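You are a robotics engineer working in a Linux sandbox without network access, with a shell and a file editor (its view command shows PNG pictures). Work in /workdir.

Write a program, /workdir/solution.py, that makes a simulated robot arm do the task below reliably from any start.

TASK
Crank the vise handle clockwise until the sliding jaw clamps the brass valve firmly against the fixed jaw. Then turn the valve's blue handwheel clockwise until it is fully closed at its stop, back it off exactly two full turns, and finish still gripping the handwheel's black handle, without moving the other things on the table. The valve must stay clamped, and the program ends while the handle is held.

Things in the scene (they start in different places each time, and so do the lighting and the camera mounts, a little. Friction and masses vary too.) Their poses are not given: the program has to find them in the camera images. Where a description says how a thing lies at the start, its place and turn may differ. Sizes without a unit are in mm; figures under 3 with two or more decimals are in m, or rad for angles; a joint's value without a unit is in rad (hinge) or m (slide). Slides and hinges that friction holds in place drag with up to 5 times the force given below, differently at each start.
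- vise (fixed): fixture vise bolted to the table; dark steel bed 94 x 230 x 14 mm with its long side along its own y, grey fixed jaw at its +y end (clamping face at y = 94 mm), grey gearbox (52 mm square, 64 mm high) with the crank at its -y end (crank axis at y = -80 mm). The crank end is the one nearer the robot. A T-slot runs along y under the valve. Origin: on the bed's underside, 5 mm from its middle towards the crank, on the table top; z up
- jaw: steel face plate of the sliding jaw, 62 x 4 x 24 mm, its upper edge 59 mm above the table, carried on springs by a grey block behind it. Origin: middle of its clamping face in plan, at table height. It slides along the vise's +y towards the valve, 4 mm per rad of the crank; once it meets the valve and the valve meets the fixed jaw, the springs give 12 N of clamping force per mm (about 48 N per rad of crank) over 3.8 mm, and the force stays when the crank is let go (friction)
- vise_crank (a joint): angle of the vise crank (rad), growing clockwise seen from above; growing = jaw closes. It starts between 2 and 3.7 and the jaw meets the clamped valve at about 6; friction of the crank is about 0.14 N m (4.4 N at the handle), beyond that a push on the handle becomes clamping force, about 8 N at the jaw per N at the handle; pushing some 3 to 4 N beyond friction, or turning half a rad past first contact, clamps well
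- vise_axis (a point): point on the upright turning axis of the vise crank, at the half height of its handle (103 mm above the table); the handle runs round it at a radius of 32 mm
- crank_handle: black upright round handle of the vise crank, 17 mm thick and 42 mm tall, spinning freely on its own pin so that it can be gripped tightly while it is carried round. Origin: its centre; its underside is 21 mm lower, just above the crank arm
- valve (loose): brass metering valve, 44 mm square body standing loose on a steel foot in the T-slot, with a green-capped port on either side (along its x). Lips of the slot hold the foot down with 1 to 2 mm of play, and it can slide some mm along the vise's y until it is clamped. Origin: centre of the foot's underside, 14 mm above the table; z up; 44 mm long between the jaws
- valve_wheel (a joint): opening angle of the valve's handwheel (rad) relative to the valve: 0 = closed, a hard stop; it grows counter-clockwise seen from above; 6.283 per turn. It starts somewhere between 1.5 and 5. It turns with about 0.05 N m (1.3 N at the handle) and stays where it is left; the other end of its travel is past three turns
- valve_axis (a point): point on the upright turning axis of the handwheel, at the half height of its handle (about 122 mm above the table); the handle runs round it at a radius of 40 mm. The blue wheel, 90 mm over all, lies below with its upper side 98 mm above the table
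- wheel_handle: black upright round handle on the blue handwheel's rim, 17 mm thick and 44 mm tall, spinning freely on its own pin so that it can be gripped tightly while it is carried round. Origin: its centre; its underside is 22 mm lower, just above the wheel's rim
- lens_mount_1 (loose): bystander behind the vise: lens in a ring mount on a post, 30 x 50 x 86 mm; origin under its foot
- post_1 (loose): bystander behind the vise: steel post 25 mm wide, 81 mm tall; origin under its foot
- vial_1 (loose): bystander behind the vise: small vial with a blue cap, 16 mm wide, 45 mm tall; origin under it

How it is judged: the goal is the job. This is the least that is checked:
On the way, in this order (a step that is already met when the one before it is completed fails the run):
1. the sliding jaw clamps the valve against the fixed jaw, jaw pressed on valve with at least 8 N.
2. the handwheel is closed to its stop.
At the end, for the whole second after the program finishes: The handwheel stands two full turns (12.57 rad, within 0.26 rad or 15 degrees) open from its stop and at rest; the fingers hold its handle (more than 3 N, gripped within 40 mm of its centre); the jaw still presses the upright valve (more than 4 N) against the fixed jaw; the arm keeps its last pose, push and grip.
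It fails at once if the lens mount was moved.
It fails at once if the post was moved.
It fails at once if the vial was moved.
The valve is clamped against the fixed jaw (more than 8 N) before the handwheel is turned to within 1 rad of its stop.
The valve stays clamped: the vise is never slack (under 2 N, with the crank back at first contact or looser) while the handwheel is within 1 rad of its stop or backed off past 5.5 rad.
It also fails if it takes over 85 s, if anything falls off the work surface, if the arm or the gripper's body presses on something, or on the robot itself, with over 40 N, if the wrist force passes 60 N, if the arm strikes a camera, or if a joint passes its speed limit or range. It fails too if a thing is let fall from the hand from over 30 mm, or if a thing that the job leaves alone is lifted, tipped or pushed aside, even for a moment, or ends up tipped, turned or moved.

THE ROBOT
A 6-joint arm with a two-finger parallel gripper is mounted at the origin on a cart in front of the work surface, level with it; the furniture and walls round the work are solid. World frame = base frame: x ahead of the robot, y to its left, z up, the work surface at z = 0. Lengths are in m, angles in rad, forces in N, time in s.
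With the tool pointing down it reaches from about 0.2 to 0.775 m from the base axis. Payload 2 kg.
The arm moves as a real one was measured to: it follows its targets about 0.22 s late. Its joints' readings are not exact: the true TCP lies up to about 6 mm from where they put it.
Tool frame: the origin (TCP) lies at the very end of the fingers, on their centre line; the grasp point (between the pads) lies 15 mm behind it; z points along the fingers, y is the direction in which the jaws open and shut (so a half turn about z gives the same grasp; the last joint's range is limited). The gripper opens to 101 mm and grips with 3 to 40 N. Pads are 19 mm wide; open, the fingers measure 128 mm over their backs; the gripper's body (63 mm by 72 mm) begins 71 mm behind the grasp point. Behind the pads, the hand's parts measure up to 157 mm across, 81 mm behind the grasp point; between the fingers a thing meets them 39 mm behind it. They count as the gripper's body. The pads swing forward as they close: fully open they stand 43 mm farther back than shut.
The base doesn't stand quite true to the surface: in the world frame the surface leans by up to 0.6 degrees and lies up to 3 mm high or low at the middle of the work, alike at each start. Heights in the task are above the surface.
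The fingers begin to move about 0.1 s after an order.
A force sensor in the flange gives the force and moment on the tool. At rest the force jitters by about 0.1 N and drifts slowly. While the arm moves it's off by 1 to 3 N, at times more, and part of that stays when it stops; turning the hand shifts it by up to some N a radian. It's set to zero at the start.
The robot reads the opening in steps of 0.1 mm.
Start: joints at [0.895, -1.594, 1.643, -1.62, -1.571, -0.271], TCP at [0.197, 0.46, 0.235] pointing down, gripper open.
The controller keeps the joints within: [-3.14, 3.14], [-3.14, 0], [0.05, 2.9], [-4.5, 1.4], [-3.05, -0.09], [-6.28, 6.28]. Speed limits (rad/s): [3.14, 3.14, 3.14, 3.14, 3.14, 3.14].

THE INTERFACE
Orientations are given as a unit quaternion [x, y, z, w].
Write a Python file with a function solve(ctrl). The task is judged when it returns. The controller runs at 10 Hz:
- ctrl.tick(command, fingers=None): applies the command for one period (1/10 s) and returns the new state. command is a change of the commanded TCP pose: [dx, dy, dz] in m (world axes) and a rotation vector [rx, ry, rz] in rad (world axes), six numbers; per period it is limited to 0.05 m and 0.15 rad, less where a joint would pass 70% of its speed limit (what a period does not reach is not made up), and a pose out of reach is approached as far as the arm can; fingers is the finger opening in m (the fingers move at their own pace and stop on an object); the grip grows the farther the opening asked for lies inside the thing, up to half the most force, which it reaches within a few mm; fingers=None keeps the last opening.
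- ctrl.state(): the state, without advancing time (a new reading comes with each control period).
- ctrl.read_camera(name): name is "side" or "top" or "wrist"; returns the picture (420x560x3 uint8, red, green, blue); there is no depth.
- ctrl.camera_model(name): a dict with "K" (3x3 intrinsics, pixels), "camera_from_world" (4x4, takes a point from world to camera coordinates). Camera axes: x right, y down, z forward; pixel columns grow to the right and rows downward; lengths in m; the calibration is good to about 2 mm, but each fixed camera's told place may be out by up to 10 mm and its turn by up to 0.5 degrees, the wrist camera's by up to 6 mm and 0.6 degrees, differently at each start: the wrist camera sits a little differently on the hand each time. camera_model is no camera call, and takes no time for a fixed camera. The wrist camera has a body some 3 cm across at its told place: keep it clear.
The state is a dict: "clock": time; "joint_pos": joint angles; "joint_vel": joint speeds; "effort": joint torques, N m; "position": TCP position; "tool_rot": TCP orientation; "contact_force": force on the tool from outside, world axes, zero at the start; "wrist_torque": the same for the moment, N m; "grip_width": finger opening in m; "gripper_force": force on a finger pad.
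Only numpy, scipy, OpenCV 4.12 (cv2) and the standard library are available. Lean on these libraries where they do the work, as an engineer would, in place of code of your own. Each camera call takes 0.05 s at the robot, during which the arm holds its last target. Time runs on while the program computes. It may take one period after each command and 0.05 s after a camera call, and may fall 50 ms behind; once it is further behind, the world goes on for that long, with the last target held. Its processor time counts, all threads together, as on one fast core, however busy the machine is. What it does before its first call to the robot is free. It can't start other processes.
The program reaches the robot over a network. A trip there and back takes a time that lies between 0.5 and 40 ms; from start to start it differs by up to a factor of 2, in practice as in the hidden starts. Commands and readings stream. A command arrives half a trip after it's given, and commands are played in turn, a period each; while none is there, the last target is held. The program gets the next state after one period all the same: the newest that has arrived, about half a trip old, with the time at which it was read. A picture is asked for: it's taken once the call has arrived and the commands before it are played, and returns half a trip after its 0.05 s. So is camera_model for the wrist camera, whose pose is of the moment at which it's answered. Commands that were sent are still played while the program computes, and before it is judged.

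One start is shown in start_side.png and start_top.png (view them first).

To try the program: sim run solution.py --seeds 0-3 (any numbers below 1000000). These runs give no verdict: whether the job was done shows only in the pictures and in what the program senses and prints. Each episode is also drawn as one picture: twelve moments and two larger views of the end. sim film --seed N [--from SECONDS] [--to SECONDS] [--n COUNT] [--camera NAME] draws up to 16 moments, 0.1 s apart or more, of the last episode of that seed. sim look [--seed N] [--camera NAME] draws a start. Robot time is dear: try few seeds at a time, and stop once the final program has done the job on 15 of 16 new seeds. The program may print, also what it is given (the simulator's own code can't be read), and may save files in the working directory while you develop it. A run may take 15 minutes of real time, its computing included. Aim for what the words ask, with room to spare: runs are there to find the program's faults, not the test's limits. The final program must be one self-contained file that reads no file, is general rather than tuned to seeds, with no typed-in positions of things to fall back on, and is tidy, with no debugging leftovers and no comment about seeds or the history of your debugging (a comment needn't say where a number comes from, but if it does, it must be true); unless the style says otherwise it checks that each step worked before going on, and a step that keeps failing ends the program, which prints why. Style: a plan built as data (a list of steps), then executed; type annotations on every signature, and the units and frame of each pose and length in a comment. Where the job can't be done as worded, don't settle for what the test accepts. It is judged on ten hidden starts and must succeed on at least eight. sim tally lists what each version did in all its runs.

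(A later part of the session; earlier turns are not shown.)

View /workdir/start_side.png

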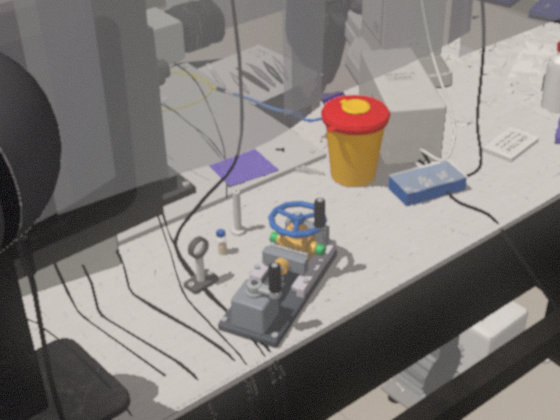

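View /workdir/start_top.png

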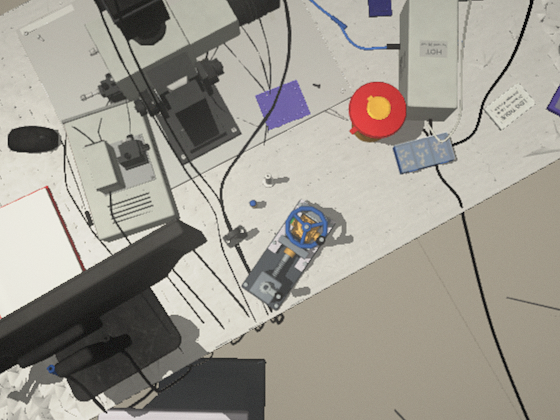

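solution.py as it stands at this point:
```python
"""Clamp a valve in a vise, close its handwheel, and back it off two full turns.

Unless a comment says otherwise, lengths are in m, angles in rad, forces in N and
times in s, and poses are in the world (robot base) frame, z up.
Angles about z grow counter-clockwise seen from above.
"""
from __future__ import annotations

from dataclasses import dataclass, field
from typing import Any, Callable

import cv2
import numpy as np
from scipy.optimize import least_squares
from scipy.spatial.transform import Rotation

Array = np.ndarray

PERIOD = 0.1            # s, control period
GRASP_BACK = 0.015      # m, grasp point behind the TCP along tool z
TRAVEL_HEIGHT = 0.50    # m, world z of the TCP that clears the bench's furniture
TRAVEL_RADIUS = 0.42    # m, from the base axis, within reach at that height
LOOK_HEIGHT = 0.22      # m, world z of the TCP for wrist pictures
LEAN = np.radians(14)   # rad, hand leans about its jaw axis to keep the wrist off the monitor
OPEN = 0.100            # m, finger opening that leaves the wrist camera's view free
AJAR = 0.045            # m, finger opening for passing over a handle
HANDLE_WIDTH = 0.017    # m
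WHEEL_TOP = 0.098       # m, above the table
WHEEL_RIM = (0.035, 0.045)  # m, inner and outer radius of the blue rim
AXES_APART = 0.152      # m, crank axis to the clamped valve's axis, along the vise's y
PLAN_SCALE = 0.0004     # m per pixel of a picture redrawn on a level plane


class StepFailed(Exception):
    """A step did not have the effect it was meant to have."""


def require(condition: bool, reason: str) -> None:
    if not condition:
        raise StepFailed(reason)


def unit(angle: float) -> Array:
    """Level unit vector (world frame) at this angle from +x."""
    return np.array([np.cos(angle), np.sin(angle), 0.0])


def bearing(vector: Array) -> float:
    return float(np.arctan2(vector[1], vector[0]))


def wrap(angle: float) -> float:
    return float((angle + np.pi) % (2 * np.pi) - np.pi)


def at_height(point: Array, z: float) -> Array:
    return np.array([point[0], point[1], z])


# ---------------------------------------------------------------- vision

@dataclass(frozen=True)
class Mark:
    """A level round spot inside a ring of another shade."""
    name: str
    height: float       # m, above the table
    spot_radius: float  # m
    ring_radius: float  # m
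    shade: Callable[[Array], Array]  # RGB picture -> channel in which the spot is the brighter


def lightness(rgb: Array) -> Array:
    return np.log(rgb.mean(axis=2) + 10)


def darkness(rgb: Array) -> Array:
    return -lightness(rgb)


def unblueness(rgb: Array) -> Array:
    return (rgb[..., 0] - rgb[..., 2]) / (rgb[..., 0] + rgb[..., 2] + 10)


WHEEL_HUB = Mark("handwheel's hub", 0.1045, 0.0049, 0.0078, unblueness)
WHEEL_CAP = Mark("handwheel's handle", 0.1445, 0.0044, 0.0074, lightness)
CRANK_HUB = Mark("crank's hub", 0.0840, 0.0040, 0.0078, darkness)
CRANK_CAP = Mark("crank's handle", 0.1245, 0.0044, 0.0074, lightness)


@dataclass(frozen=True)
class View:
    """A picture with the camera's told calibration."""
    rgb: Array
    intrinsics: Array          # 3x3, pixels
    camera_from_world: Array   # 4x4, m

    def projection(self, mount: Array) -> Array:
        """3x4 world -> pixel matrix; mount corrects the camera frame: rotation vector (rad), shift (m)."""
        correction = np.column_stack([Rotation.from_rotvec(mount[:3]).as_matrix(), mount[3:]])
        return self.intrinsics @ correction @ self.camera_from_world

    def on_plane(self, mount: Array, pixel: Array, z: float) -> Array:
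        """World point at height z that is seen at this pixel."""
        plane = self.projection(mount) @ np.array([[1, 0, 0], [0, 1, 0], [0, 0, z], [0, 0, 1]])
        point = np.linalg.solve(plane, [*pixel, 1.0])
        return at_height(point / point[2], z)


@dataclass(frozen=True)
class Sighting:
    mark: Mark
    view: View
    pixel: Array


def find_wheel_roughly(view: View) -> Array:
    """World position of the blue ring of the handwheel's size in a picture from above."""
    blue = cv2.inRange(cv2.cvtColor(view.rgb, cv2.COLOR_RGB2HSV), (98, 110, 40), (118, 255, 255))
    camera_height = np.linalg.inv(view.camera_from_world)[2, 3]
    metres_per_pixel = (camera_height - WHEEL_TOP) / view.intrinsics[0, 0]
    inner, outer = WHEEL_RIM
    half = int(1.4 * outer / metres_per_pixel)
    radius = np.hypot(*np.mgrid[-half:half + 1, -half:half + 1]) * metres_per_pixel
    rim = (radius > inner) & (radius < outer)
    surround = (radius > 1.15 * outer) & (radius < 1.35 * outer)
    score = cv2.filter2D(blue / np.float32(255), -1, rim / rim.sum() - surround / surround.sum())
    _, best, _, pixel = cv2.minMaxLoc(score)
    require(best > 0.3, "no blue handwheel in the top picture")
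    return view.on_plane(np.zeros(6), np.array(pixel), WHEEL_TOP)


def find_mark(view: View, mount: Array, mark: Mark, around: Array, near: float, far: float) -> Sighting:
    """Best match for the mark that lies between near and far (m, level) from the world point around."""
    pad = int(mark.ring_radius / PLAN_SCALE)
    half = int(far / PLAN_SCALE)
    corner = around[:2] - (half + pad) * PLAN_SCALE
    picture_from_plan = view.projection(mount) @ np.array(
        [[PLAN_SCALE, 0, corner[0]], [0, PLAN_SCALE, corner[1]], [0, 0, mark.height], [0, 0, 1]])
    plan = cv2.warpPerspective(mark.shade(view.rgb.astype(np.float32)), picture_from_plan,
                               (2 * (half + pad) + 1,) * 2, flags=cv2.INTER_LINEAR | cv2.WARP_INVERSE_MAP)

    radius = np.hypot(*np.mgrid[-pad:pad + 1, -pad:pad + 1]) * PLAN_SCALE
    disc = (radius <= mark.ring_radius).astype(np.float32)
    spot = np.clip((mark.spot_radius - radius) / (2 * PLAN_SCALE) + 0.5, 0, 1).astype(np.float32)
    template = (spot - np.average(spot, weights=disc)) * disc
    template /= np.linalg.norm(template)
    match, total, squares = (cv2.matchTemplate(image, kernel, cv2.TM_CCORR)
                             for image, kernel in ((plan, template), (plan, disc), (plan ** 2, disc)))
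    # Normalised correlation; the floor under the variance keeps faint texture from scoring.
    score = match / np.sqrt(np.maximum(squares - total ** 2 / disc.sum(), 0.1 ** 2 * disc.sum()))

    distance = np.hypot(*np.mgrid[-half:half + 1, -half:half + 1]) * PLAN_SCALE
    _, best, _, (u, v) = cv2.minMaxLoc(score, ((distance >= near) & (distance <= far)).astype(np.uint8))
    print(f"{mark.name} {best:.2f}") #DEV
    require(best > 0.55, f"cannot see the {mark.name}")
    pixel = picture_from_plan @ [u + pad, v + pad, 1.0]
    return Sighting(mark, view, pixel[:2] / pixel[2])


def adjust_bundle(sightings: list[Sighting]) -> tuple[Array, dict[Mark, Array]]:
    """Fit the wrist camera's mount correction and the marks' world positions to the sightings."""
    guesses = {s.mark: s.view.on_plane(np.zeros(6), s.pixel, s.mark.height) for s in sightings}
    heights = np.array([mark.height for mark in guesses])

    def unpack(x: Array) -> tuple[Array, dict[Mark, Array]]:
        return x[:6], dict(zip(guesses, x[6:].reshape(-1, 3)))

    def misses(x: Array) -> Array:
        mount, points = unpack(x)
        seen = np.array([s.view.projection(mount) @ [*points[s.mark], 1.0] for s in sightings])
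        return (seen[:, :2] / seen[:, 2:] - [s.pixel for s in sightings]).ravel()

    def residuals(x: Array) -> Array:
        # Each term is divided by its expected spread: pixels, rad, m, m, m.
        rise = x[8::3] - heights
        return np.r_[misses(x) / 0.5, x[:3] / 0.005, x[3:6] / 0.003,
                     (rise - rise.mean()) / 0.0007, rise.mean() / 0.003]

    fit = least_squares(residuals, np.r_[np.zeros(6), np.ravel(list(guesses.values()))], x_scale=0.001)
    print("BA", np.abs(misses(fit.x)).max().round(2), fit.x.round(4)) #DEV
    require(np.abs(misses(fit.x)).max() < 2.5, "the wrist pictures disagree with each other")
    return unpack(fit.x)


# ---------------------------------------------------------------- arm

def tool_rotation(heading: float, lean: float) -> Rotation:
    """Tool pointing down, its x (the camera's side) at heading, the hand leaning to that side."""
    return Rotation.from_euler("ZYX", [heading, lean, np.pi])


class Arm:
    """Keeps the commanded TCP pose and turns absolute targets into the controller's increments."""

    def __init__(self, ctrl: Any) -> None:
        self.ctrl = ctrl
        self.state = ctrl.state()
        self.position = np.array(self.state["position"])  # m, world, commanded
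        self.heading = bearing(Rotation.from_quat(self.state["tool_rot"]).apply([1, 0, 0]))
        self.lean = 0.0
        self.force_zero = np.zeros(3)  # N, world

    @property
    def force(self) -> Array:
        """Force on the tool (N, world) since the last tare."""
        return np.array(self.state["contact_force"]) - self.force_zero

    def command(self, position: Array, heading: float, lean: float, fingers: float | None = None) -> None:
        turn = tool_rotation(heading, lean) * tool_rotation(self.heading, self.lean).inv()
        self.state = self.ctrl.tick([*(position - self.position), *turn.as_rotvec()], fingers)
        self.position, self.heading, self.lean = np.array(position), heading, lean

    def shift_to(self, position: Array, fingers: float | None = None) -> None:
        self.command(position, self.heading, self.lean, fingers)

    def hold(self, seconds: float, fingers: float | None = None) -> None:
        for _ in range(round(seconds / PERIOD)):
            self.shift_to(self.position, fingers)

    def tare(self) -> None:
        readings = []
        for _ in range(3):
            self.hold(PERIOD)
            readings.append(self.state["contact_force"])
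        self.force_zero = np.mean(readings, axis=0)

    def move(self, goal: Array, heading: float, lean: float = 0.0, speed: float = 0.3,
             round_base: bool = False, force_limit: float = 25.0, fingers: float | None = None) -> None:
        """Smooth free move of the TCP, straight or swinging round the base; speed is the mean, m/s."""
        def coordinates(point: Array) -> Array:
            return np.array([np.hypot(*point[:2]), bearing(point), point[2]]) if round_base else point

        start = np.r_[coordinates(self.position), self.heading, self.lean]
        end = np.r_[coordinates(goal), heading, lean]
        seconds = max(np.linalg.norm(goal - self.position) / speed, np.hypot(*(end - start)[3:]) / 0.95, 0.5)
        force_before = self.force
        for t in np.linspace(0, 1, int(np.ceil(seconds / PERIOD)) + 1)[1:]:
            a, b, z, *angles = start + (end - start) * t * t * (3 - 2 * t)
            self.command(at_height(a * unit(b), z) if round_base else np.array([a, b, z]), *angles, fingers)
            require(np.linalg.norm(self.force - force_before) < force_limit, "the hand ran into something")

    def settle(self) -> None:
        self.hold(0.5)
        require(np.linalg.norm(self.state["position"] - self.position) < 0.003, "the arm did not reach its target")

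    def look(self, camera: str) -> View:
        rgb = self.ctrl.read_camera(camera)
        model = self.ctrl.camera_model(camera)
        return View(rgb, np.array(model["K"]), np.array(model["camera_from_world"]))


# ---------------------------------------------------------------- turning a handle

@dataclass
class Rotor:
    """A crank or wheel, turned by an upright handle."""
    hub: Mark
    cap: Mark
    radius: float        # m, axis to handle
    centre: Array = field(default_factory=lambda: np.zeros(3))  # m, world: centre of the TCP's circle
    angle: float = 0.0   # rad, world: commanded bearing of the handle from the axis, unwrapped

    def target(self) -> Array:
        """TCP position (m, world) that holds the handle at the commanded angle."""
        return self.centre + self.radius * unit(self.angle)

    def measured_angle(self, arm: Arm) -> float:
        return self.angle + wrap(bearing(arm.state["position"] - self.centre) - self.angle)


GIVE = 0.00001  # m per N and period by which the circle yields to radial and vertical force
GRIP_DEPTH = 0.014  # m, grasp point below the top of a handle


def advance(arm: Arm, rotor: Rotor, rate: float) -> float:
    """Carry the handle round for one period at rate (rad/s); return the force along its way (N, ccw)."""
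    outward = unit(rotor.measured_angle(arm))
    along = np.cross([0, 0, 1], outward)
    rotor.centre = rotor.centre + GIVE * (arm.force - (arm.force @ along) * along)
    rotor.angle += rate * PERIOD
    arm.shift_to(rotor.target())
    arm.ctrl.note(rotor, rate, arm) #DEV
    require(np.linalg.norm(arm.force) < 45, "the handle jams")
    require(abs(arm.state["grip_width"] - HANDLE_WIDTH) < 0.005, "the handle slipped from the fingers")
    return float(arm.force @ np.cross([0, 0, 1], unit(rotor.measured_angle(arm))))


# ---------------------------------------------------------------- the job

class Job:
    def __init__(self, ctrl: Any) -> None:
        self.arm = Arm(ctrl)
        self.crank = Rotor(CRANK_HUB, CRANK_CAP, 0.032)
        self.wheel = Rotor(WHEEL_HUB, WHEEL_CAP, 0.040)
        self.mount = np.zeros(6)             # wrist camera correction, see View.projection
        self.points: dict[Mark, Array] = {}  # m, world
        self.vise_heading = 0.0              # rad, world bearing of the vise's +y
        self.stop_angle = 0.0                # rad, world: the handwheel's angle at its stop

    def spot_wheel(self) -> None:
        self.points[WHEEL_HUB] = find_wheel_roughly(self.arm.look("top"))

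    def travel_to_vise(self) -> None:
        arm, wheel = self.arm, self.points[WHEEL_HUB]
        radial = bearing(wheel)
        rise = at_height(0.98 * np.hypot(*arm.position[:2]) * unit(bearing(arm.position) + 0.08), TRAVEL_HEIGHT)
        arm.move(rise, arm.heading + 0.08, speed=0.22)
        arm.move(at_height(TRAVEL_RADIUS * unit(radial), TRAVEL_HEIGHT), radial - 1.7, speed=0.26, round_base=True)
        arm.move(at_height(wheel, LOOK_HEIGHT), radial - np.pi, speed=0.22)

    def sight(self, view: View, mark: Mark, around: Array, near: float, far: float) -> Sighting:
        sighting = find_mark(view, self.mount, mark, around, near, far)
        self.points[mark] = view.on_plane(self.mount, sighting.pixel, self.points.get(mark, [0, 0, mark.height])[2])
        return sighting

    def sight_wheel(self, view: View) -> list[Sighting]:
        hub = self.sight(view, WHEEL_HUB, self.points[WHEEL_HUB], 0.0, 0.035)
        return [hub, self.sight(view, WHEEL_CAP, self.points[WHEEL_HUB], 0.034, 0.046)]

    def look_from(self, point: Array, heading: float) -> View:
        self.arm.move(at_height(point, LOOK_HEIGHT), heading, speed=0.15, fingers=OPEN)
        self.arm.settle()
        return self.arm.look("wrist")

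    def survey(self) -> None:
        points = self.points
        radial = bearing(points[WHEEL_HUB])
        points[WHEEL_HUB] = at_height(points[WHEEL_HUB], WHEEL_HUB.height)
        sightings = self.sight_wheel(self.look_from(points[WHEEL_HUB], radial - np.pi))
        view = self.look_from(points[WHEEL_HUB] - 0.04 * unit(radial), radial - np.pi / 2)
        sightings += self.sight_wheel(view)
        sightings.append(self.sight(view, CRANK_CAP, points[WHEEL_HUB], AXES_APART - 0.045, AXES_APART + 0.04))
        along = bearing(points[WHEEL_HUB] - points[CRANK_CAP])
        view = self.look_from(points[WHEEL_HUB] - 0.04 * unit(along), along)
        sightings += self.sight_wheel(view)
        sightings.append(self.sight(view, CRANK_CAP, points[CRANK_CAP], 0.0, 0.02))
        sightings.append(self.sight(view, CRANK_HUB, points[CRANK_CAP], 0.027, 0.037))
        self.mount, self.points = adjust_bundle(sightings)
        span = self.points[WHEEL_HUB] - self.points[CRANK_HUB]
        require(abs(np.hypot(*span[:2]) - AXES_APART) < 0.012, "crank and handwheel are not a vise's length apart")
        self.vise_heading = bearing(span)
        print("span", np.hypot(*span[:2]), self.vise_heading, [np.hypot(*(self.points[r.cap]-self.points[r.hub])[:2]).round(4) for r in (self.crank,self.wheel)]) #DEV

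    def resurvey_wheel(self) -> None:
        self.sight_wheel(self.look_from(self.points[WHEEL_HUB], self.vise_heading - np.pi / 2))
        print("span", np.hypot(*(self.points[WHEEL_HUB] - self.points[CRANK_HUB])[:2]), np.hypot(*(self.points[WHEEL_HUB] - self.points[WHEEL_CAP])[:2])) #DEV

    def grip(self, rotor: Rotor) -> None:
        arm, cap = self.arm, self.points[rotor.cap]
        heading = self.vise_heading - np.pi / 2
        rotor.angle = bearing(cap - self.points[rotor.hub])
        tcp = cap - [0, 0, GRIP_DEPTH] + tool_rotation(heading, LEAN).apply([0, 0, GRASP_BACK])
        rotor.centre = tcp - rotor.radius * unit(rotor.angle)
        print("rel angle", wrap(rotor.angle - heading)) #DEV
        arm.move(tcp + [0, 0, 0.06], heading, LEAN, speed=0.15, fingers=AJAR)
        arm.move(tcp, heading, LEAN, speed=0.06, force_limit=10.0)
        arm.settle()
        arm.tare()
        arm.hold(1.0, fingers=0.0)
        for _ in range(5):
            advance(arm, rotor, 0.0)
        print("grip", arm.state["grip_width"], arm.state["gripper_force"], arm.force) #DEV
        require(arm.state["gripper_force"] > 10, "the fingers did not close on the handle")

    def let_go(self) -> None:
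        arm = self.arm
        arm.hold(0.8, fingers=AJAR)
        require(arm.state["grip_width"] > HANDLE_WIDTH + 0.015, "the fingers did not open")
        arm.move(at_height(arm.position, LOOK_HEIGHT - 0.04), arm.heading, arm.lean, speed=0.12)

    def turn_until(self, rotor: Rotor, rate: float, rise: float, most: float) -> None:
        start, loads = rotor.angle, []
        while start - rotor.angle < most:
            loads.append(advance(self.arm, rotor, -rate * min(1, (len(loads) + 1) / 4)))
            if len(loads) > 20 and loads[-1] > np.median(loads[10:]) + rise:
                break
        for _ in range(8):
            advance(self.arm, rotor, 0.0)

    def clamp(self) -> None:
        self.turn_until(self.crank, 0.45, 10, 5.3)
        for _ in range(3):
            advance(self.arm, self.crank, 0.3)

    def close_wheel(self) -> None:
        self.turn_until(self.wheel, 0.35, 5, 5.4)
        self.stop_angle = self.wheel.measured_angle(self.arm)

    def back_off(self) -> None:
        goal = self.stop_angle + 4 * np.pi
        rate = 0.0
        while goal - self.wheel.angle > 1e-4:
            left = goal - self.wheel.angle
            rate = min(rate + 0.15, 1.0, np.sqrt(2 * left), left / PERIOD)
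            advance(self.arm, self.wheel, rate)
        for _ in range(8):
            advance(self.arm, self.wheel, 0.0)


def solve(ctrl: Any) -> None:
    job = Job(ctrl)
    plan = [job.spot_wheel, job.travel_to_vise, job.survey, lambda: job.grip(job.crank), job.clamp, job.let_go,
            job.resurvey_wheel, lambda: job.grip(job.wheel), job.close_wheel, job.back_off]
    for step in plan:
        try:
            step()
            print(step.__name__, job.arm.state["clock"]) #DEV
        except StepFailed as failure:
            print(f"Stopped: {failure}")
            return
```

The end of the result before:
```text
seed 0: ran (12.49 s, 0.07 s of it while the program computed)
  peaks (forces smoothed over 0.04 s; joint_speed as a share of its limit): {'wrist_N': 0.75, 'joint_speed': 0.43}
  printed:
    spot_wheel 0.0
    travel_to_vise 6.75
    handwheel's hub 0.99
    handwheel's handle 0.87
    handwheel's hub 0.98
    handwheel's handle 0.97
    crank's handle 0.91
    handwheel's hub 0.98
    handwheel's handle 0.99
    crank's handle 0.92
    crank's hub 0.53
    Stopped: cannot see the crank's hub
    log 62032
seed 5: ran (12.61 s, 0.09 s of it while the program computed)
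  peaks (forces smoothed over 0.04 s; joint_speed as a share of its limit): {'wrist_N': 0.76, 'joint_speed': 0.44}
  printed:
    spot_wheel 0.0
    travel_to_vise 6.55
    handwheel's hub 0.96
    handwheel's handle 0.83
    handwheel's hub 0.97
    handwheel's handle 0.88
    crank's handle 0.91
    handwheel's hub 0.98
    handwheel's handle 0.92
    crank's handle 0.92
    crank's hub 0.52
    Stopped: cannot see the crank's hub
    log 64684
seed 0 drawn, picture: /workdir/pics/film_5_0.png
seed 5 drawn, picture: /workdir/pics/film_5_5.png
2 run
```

```bash
cd /workdir; cat > pics.py <<'E'
import cv2,numpy as np,pickle,sys
rows=[]
for k in sys.argv[1:]:
    p=[x[1][:,:,::-1] for x in pickle.load(open(f'd/r{k}.pkl','rb'))[1] if x[0]=='wrist']
    p+= [np.zeros_like(p[0])]*4; rows.append(np.hstack(p[:4]))
cv2.imwrite('m.png',np.vstack(rows))
E
python3 pics.py 62032 64684
```

View /workdir/m.png

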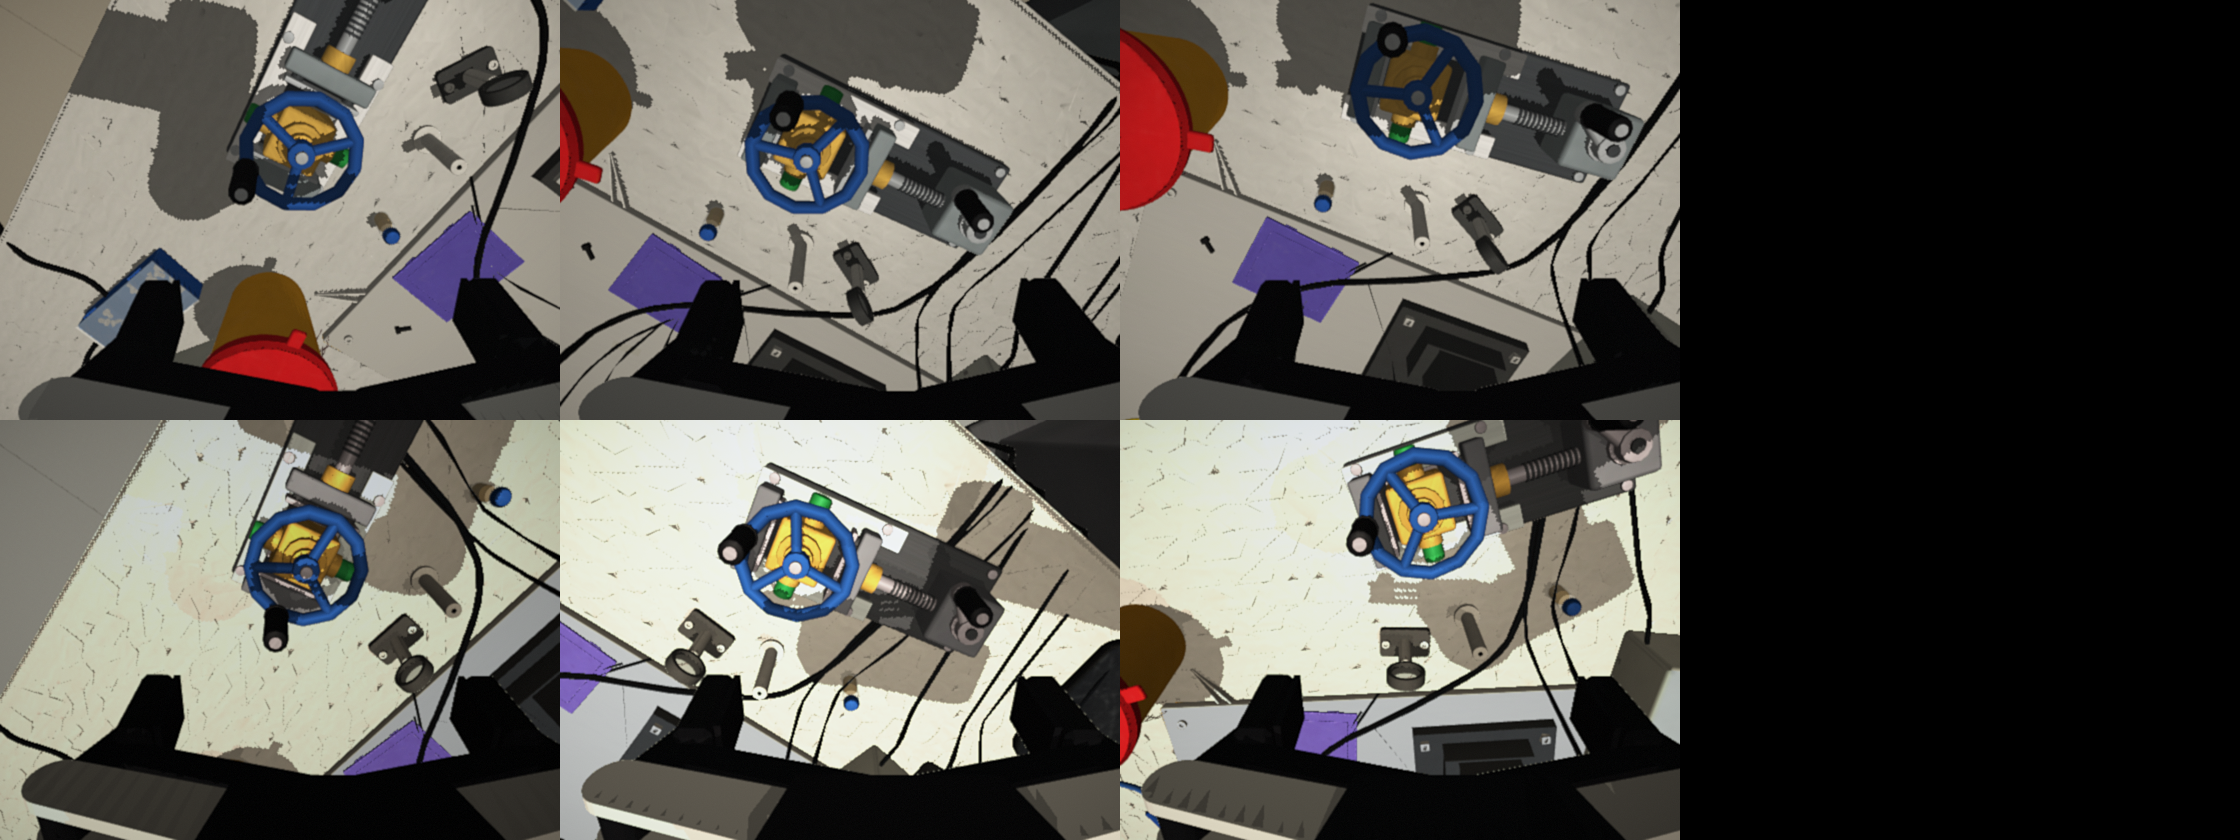

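```bash
cd /workdir; cat > t.py <<'E'
import pickle,numpy as np,cv2
np.set_printoptions(linewidth=250)
P=lambda k,i:[x[1] for x in pickle.load(open(f'd/r{k}.pkl','rb'))[1] if x[0]=='wrist'][i].mean(2).astype(int)
for k,i,u,v in((62032,2,272,41),(64684,1,176,132),(64684,1,422,195),(62032,1,424,224),(64684,1,145,215),(64684,1,432,156),(62032,1,295,252)):
    print(k,i,u,v);print(P(k,i)[v-18:v+15:3,u-18:u+19:3])
E
python3 t.py
```

```text
62032 2 272 41
[[50 49 59 80 33 13  5 10 54 80 88 88 88]
 [52 52 48 12  7  5 10  7  5 17 66 49 37]
 [52 52 12  6  8  8 10  7  9  6 11 33 33]
 [52 50  6  8 11  9 12  9  9  8  5 30 34]
 [52 31  6  7 15 59 69 65 16  8  7 26 31]
 [51 24  6  6 59 64 67 68 61  6  8 18 30]
 [51 13  8  7 68 65 65 68 69 11  8 11 35]
 [32 20  6  5 66 65 65 68 67 10 10 30 93]
 [33 27  8  5 35 69 67 68 34  3  5 57 64]
 [32 33 12  4  6 16 28 14  8  6  7 55 56]
 [32 33 29  8  6  8  4  5  8 15 51 54 53]]
64684 1 176 132
[[237 237 239 231  24   8   6   7   8   8   8   8  13]
 [237 238 232  24   7   9   7   8   9   5   7   5   5]
 [238 229  15  23  30  23  11  10   5   7   6   6   5]
 [230  28  30  40  48  53  52  13   7   6   7   6  12]
 [114  25  28  87 100  52  50  41  12   5   5   3  52]
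 [ 47  21 167 212 209 201  46  40  19   4   5  40  85]
 [ 54  26 207 209 212 209 131  34  26   6  11  72  71]
 [155  16 195 201 204 212 138  28  25   7  39  72  81]
 [191  21  64 203 205 191  46  24  14  41  44  70  65]
 [239 221  24  13  37  22  24  16  80  70  61  69  54]
 [237 239 225 161  67  28  44  98 110  80  50  70  62]]
64684 1 422 195
[[  8   5   3   6   7   8  39  35  33  29  95 147 139]
 [  6   6   6   7   7   6  14  61  45  34  26 207 231]
 [  6   7   6   9   6   9   6  25  73  64  49  28 206]
 [  7   6   5   5   5   6   5   6  40  80  73  68  45]
 [  4   5   5   5  13  23  20  16  12  64  82  79  73]
 [  6   5   5  17  27  21  27  21  12  16  81  80  79]
 [ 70   2  10  22  25 104 125 120  38   8  77  80  72]
 [130  23   8  20  60 116 120 120  76  14  81  76 182]
 [118  79  10  15  53 118 120 121  43  41  82 107 236]
 [123 135  87  11  10  50  78  30  28  82  73 224 221]
 [128 120 103 107  53  37  32  60  82  78 182 236 235]]
62032 1 424 224
[[  6   7   6   6   5   4  31 126 125 125 124 123 113]
 [  7   6   7   7   7   7   3  64 126 126 124 122 120]
 [  7   6   7   8   6   7   9   4  97 125 122 121 118]
 [  5   8   6   8  23  23  20  18   9 104 121 119 119]
 [  9   7   7  22  25  36  68  32  14  54 121 121 120]
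 [ 80   3  14  23  62 158 164 159  28  44 121 121 121]
 [ 89  26  13  21 142 158 158 166  37  64 120 121 117]
 [ 54 137  23  16  88 161 159 144  16 117 120 121  21]
 [ 79 166 137  13  13  41  42  26 143 125 120  71   9]
 [ 91 162 165  49  58  42  54 146 158 122  93   4 100]
 [ 97 158 163  86  59  58  68 160 143 114  18 109 174]]
64684 1 145 215
[[102  77  77  84  88  83  32  52 221 235 235 236 236]
 [ 82  78  77  75  78  83  88  63  15 174 240 237 236]
 [220 235  57  77  78  78  80  88  74  16 111 238 237]
 [189 227  82  78  77  77  77  83  86  86  35  50 230]
 [108 101  79  78  78  76  74  77  78  84  87  53  18]
 [ 84  84  87  71  75  78  86  82  76  77  87  88  81]
 [ 83  87  50  44  81  83  83  75  64  78  85  86  87]
 [182  44  42  75  74  88  79  67  50  82  88  87  86]
 [235 234  67  78  84  80  72  50  60  87  85  86  88]
 [231 237  88  81  86  77  61  42  44  64  83 119  74]
 [233 118  69  86  80  71  46  45  45  41 206 234 240]]
64684 1 432 156
[[ 34  25  75 138  24  52 147 144 144 142  15  13 130]
 [ 44  41  35  24  26 123 144 144 145  62  10  86 142]
 [ 44  44  43  42  36  25  53 125 114   7  29 142 141]
 [ 42  44  43  43  44  42  36  27  29  12 123 141 140]
 [ 45  44  43  43  43  47  90  69  38  46 139 140 131]
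 [ 45  44  45  44  36 121 127 125  48  76 135 120 120]
 [ 45  45  45  44  41 123 121 114  42 136 141 141 140]
 [ 36  39  44  44  45  50  76  47 111 143 141 140 137]
 [ 37  37  36  37  45  43  44  55 143 139 139 142 137]
 [ 36  35  35  35  45  44  41 131 139 137 139 141 139]
 [ 25  34  34  33  41  43  82 142 140 139 139 139 140]]
62032 1 295 252
[[181 184 187 182 180 182 183 181 182 183 179 175 179]
 [181 178 183 182 180 181 184 182 176 180 182 184 182]
 [181 180 153  89 182 151 169 183 178 176 175 180 182]
 [128  68  71  68 135  29  13  37 180 177 176 176 179]
 [169  72  67  29  17  37  56  40 139 178 178 177 179]
 [117  34  18  20  22  58  56  56  36 173 177 179 178]
 [ 17  23  26  62  51  43  57  57  54  88 181 176 178]
 [ 55  51  44  78  80  23  57  56  56  37 161 177 179]
 [ 55  57  43  72  71  22  28  50  56  57  50 150 157]
 [ 52  54  56  34  22  23  23  25  55  56  52  52 172]
 [ 97  54  56  39  21  33  61  52  45  55  55  37 143]]
```

```bash
cd /workdir; python3 - <<'E'
s=open('solution.py').read()
a=s.index('def find_mark'); b=s.index('def adjust_bundle')
s=s[:a]+'''def find_mark(view: View, mount: Array, mark: Mark, around: Array, near: float, far: float) -> Sighting:
    """Best match for the mark that lies between near and far (m, level) from the world point around."""
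    pad, half = int(mark.ring_radius / PLAN_SCALE), int(far / PLAN_SCALE)
    corner = around[:2] - (half + pad) * PLAN_SCALE
    radius = np.hypot(*np.mgrid[-pad:pad + 1, -pad:pad + 1]) * PLAN_SCALE
    disc = (radius <= mark.ring_radius).astype(np.float32)

    def picture_from_plan(z: float) -> Array:
        return view.projection(mount) @ np.array(
            [[PLAN_SCALE, 0, corner[0]], [0, PLAN_SCALE, corner[1]], [0, 0, z], [0, 0, 1]])

    def correlate(channel: Array, z: float, kernel: Array) -> Array:
        """Redraw the channel as a plan of the plane at world height z and slide the kernel over it."""
        plan = cv2.warpPerspective(channel.astype(np.float32), picture_from_plan(z), (2 * (half + pad) + 1,) * 2,
                                   flags=cv2.INTER_LINEAR | cv2.WARP_INVERSE_MAP)
        return cv2.matchTemplate(plan, kernel.astype(np.float32), cv2.TM_CCORR)

    spot = np.clip((mark.spot_radius - radius) / (2 * PLAN_SCALE) + 0.5, 0, 1)
    template = (spot - np.average(spot, weights=disc)) * disc
    shade = mark.shade(view.rgb.astype(np.float32))
    mean, mean_square = (correlate(shade ** power, mark.height, disc / disc.sum()) for power in (1, 2))
    # Normalised correlation; the floor under the variance keeps faint texture from scoring.
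    match = correlate(shade, mark.height, template / np.linalg.norm(template))
    match /= np.sqrt(disc.sum() * np.maximum(mean_square - mean ** 2, 0.1 ** 2))
    score = match
    if mark.on_handle:  # screw heads look like a handle's cap, but have no black stem under them
        stem = correlate(view.rgb.mean(axis=2) < BLACK, mark.height - 0.025, disc / disc.sum())
        score = match * np.interp(stem, [0.0, 0.4], [0.5, 1.0])

    distance = np.hypot(*np.mgrid[-half:half + 1, -half:half + 1]) * PLAN_SCALE
    _, best, _, (u, v) = cv2.minMaxLoc(score, ((distance >= near) & (distance <= far)).astype(np.uint8))
    _m = ((distance >= near) & (distance <= far)).astype(np.uint8); cv2.circle(_m, (u, v), 10, 0, -1) #DEV
    print(f"{mark.name} {best:.2f}/{cv2.minMaxLoc(score, _m)[1]:.2f}", end="; ") #DEV
    require(best > 0.5, f"cannot see the {mark.name}")
    pixel = picture_from_plan(mark.height) @ [u + pad, v + pad, 1.0]
    return Sighting(mark, view, pixel[:2] / pixel[2])


'''+s[b:]
s=s.replace("is the brighter\n","is the brighter\n    on_handle: bool = False\n").replace("0.0074, lightness)","0.0074, lightness, on_handle=True)")
s=s.replace("PLAN_SCALE = ","BLACK = 20              # grey level (of 255) under which the handles' sides lie\nPLAN_SCALE = ")
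open('solution.py','w').write(s)
E
cat > t.py <<'E'
from solution import *
import pickle
for k in (62032,64684):
    V=[View(x[1],x[2]['K'],x[2]['camera_from_world']) for x in pickle.load(open(f'd/r{k}.pkl','rb'))[1]]
    w=find_wheel_roughly(V[0]); Z=np.zeros(6)
    for v in V[1:]:
        h=find_mark(v,Z,WHEEL_HUB,w,0,.035); p=v.on_plane(Z,h.pixel,.1045); c=find_mark(v,Z,WHEEL_CAP,p,.034,.046)
        try: print(find_mark(v,Z,CRANK_CAP,p,.107,.192).pixel)
        except StepFailed: print()
E
python3 t.py; cat solution.py wrap.txt > dev.py; sim run dev.py --seeds 0,5
```

```text
handwheel's hub 0.96/0.57; handwheel's handle 0.83/0.38; crank's handle 0.42/0.36; 
handwheel's hub 0.96/0.57; handwheel's handle 0.95/0.48; crank's handle 0.87/0.80; [422.59377897 223.5681758 ]
handwheel's hub 0.96/0.58; handwheel's handle 0.97/0.29; crank's handle 0.88/0.66; [500.8799129  129.92616886]
handwheel's hub 0.93/0.54; handwheel's handle 0.79/0.31; crank's handle 0.48/0.48; 
handwheel's hub 0.94/0.59; handwheel's handle 0.85/0.36; crank's handle 0.87/0.62; [422.14168446 198.13239335]
handwheel's hub 0.96/0.62; handwheel's handle 0.89/0.35; crank's handle 0.69/0.66; [157.06434982 308.72087096]
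seed 0: ran (64.54 s, 0.07 s of it while the program computed)
  peaks (forces smoothed over 0.04 s; joint_speed as a share of its limit): {'wrist_N': 22.86, 'joint_speed': 0.43}
  printed:
    spot_wheel 0.0
    travel_to_vise 6.75
    handwheel's hub 0.96/0.57; handwheel's handle 0.83/0.38; handwheel's hub 0.96/0.57; handwheel's handle 0.95/0.48; crank's handle 0.87/0.80; handwheel's hub 0.97/0.61; handwheel's handle 0.93/0.33; crank's handle 0.82/0.42; crank's hub 0.76/0.56; BA 0.49 [-0.0044 -0.003   0.0002  0.0012  0.0027 -0.0012  0.6183 -0.3012  0.1064  0.6098 -0.3405  0.1467  0.5264 -0.2141  0.1271  0.5263 -0.1818  0.0862]
    span 0.1506887714824328 -0.9141203090137822 [np.float64(0.0322), np.float64(0.0402)]
    survey 12.0333
    rel angle 0.9176963156004021
    grip 0.016184 19.683862924575806 [ 1.6023 -1.7133  1.0207]
    <lambda> 17.2917
    clamp 29.9917
    let_go 31.4917
    handwheel's hub 0.95/0.58; handwheel's handle 0.95/0.33; span 0.1521467775642433 0.039908859715104675
    resurvey_wheel 32.8917
    rel angle 0.7088571171960387
    grip 0.016048 18.14887762069702 [ 0.5124 -1.0559  0.9758]
    <lambda> 36.8417
    close_wheel 49.1417
    back_off 63.2417
    log 62032
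seed 5: ran (66.03 s, 0.15 s of it while the program computed)
  peaks (forces smoothed over 0.04 s; joint_speed as a share of its limit): {'wrist_N': 25.99, 'joint_speed': 0.44}
  printed:
    spot_wheel 0.0
    travel_to_vise 6.55
    handwheel's hub 0.93/0.54; handwheel's handle 0.79/0.31; handwheel's hub 0.94/0.59; handwheel's handle 0.85/0.36; crank's handle 0.87/0.62; handwheel's hub 0.96/0.58; handwheel's handle 0.65/0.36; crank's handle 0.76/0.37; crank's hub 0.80/0.51; BA 0.37 [ 0.0016  0.0017  0.0036  0.0009 -0.0032 -0.001   0.5408 -0.2271  0.104   0.564  -0.2602  0.1439  0.435  -0.1502  0.1243  0.44   -0.1184  0.0836]
    span 0.14832378655975345 -0.8229950992350564 [np.float64(0.0322), np.float64(0.0403)]
    survey 11.9583
    rel angle 0.669592302964833
    grip 0.016184 19.58365023136139 [ 1.9253 -2.1569  1.3348]
    <lambda> 17.2667
    clamp 29.3667
    let_go 30.8667
    handwheel's hub 0.94/0.60; handwheel's handle 0.87/0.35; span 0.15226278235332458 0.040318098729566786
    resurvey_wheel 32.2667
    rel angle 1.4304905338157479
    grip 0.016184 18.35488647222519 [ 0.3876 -0.8023  0.9917]
    <lambda> 36.225
    close_wheel 50.625
    back_off 64.725
    log 64684
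seed 0 drawn, picture: /workdir/pics/film_7_0.png
seed 5 drawn, picture: /workdir/pics/film_7_5.png
2 run
```

```bash
cd /workdir; python3 plot.py 62032 64684
```

View /workdir/m.png

View /workdir/pics/film_7_5.png

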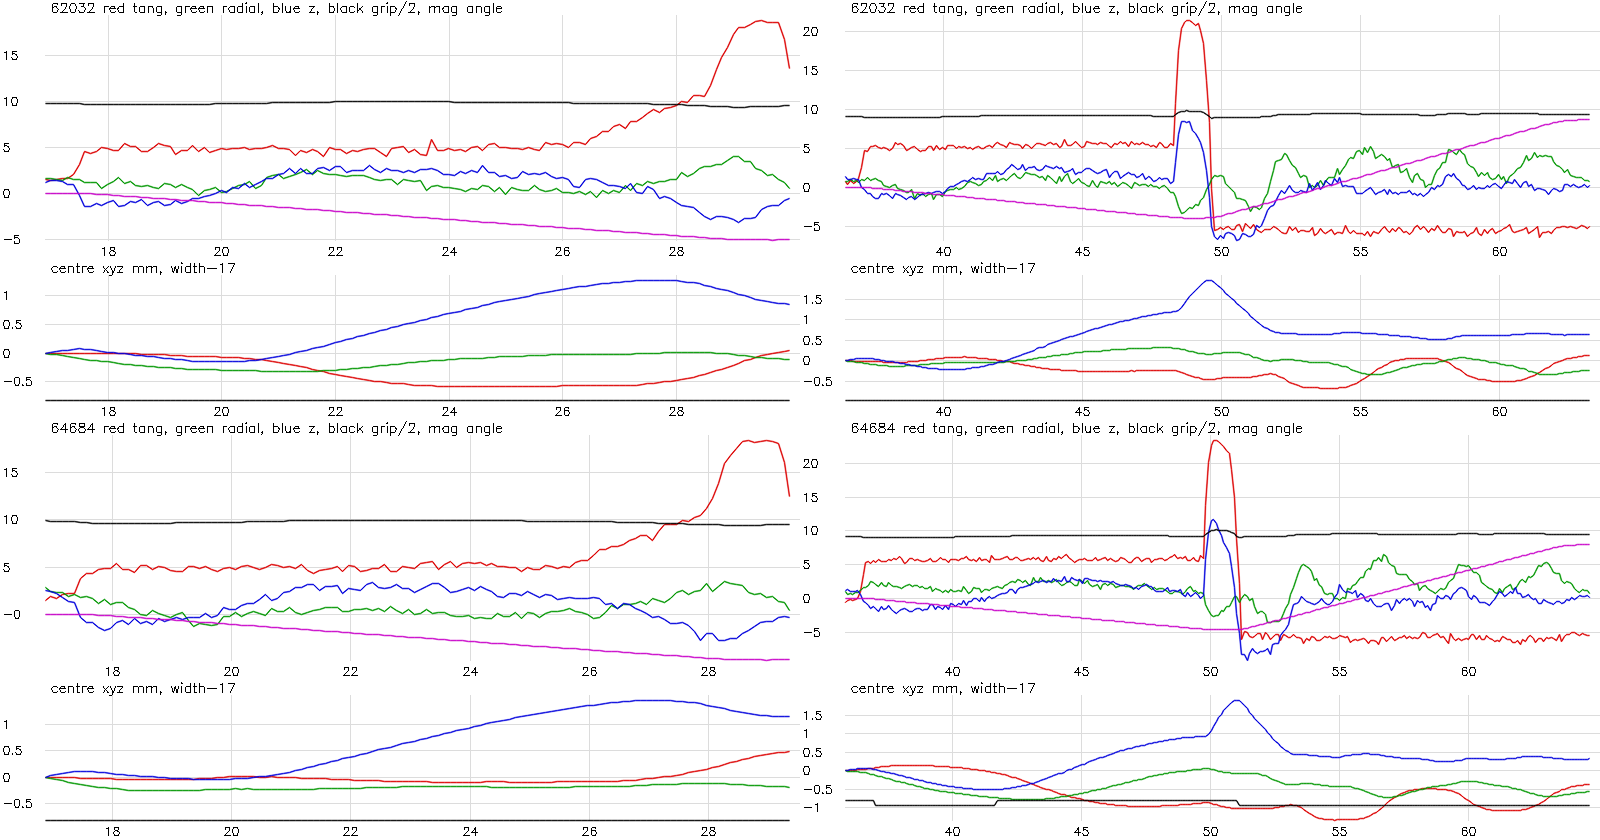

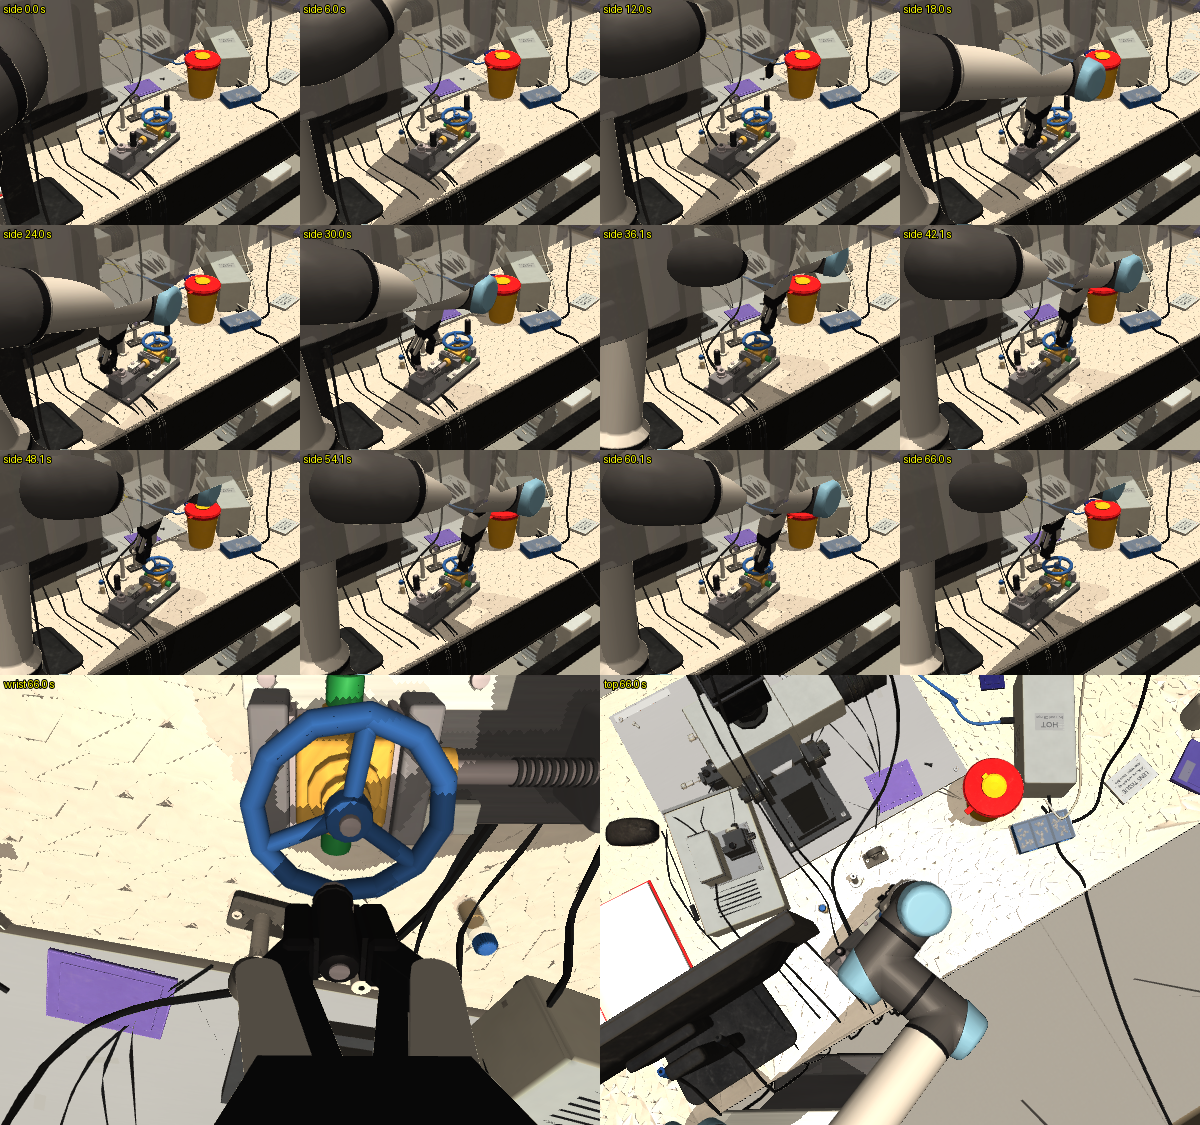

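```bash
cd /workdir; cat > t.py <<'E'
from solution import *
import pickle
np.set_printoptions(precision=3,suppress=True,linewidth=200)
out=[]
for k,M,w,h in ((62032,[-0.0044,-0.003,0.0002,0.0012,0.0027,-0.0012],[.6183,-.3012],-.914),(64684,[0.0016,0.0017,0.0036,0.0009,-0.0032,-0.001],[.5408,-.2271],-.823)):
    D=pickle.load(open(f'd/r{k}.pkl','rb'))
    V=[View(x[1],x[2]['K'],x[2]['camera_from_world']) for x in D[1]]
    row=[]
    for v in V[1:]:
        a=unit(h);b=unit(h-np.pi/2);S=.0005;o=np.r_[w,.045]-200*S*b+120*S*a
        A=np.vstack([np.c_[S*b,-S*a,o],[0,0,1]]);p=cv2.warpPerspective(v.rgb,v.projection(np.array(M))@A,(400,480),flags=cv2.WARP_INVERSE_MAP|1)
        m=cv2.inRange(cv2.cvtColor(p,cv2.COLOR_RGB2HSV),(10,110,50),(32,255,255)); cs,_=cv2.findContours(m,0,1); cv2.drawContours(p,cs,-1,(255,0,255))
        cv2.line(p,(200,0),(200,480),(255,0,0)); [cv2.circle(p,(200,120),r,(0,255,0)) for r in (100,160)]
        row.append(p[:,:,::-1])
    out.append(np.hstack(row))
    N=D[2];n=N[N[:,0]>.035];th=n[:,3];ft=-n[:,8]*np.sin(th)+n[:,9]*np.cos(th);i=ft.argmax()
    print(np.c_[n[:,1],n[:,2]-h+np.pi*1.5,th-h+np.pi*1.5,ft][i-9:i+14])
cv2.imwrite('m.png',np.vstack(out))
E
python3 t.py
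```

View /workdir/m.png

```text
[[47.942  0.018  0.108  5.064]
 [48.042 -0.017  0.073  5.167]
 [48.142 -0.052  0.038  5.661]
 [48.242 -0.087  0.004  5.345]
 [48.342 -0.122 -0.024 10.795]
 [48.442 -0.122 -0.04  17.463]
 [48.542 -0.122 -0.052 20.373]
 [48.642 -0.122 -0.058 21.087]
 [48.742 -0.122 -0.061 21.423]
 [48.842 -0.122 -0.063 21.426]
 [48.942 -0.122 -0.063 21.065]
 [49.042 -0.122 -0.063 20.728]
 [49.142 -0.122 -0.063 21.014]
 [49.242 -0.107 -0.063 20.024]
 [49.342 -0.077 -0.059 18.416]
 [49.442 -0.032 -0.051 13.732]
 [49.542  0.028 -0.036  8.314]
 [49.642  0.103 -0.01  -0.101]
 [49.742  0.193  0.027 -5.458]
 [49.842  0.293  0.098 -5.398]
 [49.942  0.393  0.184 -5.126]
 [50.042  0.493  0.277 -5.366]
 [50.142  0.593  0.374 -5.112]]
[[49.325  0.04   0.132  5.973]
 [49.425  0.005  0.097  5.554]
 [49.525 -0.03   0.062  5.385]
 [49.625 -0.065  0.027  6.295]
 [49.725 -0.1   -0.008  5.834]
 [49.825 -0.135 -0.03  13.77 ]
 [49.925 -0.135 -0.048 20.101]
 [50.025 -0.135 -0.062 22.577]
 [50.125 -0.135 -0.069 23.391]
 [50.225 -0.135 -0.071 23.443]
 [50.325 -0.135 -0.073 23.198]
 [50.425 -0.135 -0.074 22.745]
 [50.525 -0.135 -0.073 22.413]
 [50.625 -0.135 -0.074 21.834]
 [50.725 -0.12  -0.074 21.375]
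 [50.825 -0.09  -0.07  19.005]
 [50.925 -0.045 -0.061 14.95 ]
 [51.025  0.015 -0.046  8.83 ]
 [51.125  0.09  -0.018  2.165]
 [51.225  0.18   0.016 -6.116]
 [51.325  0.28   0.084 -4.861]
 [51.425  0.38   0.17  -5.036]
 [51.525  0.48   0.264 -5.695]]
```

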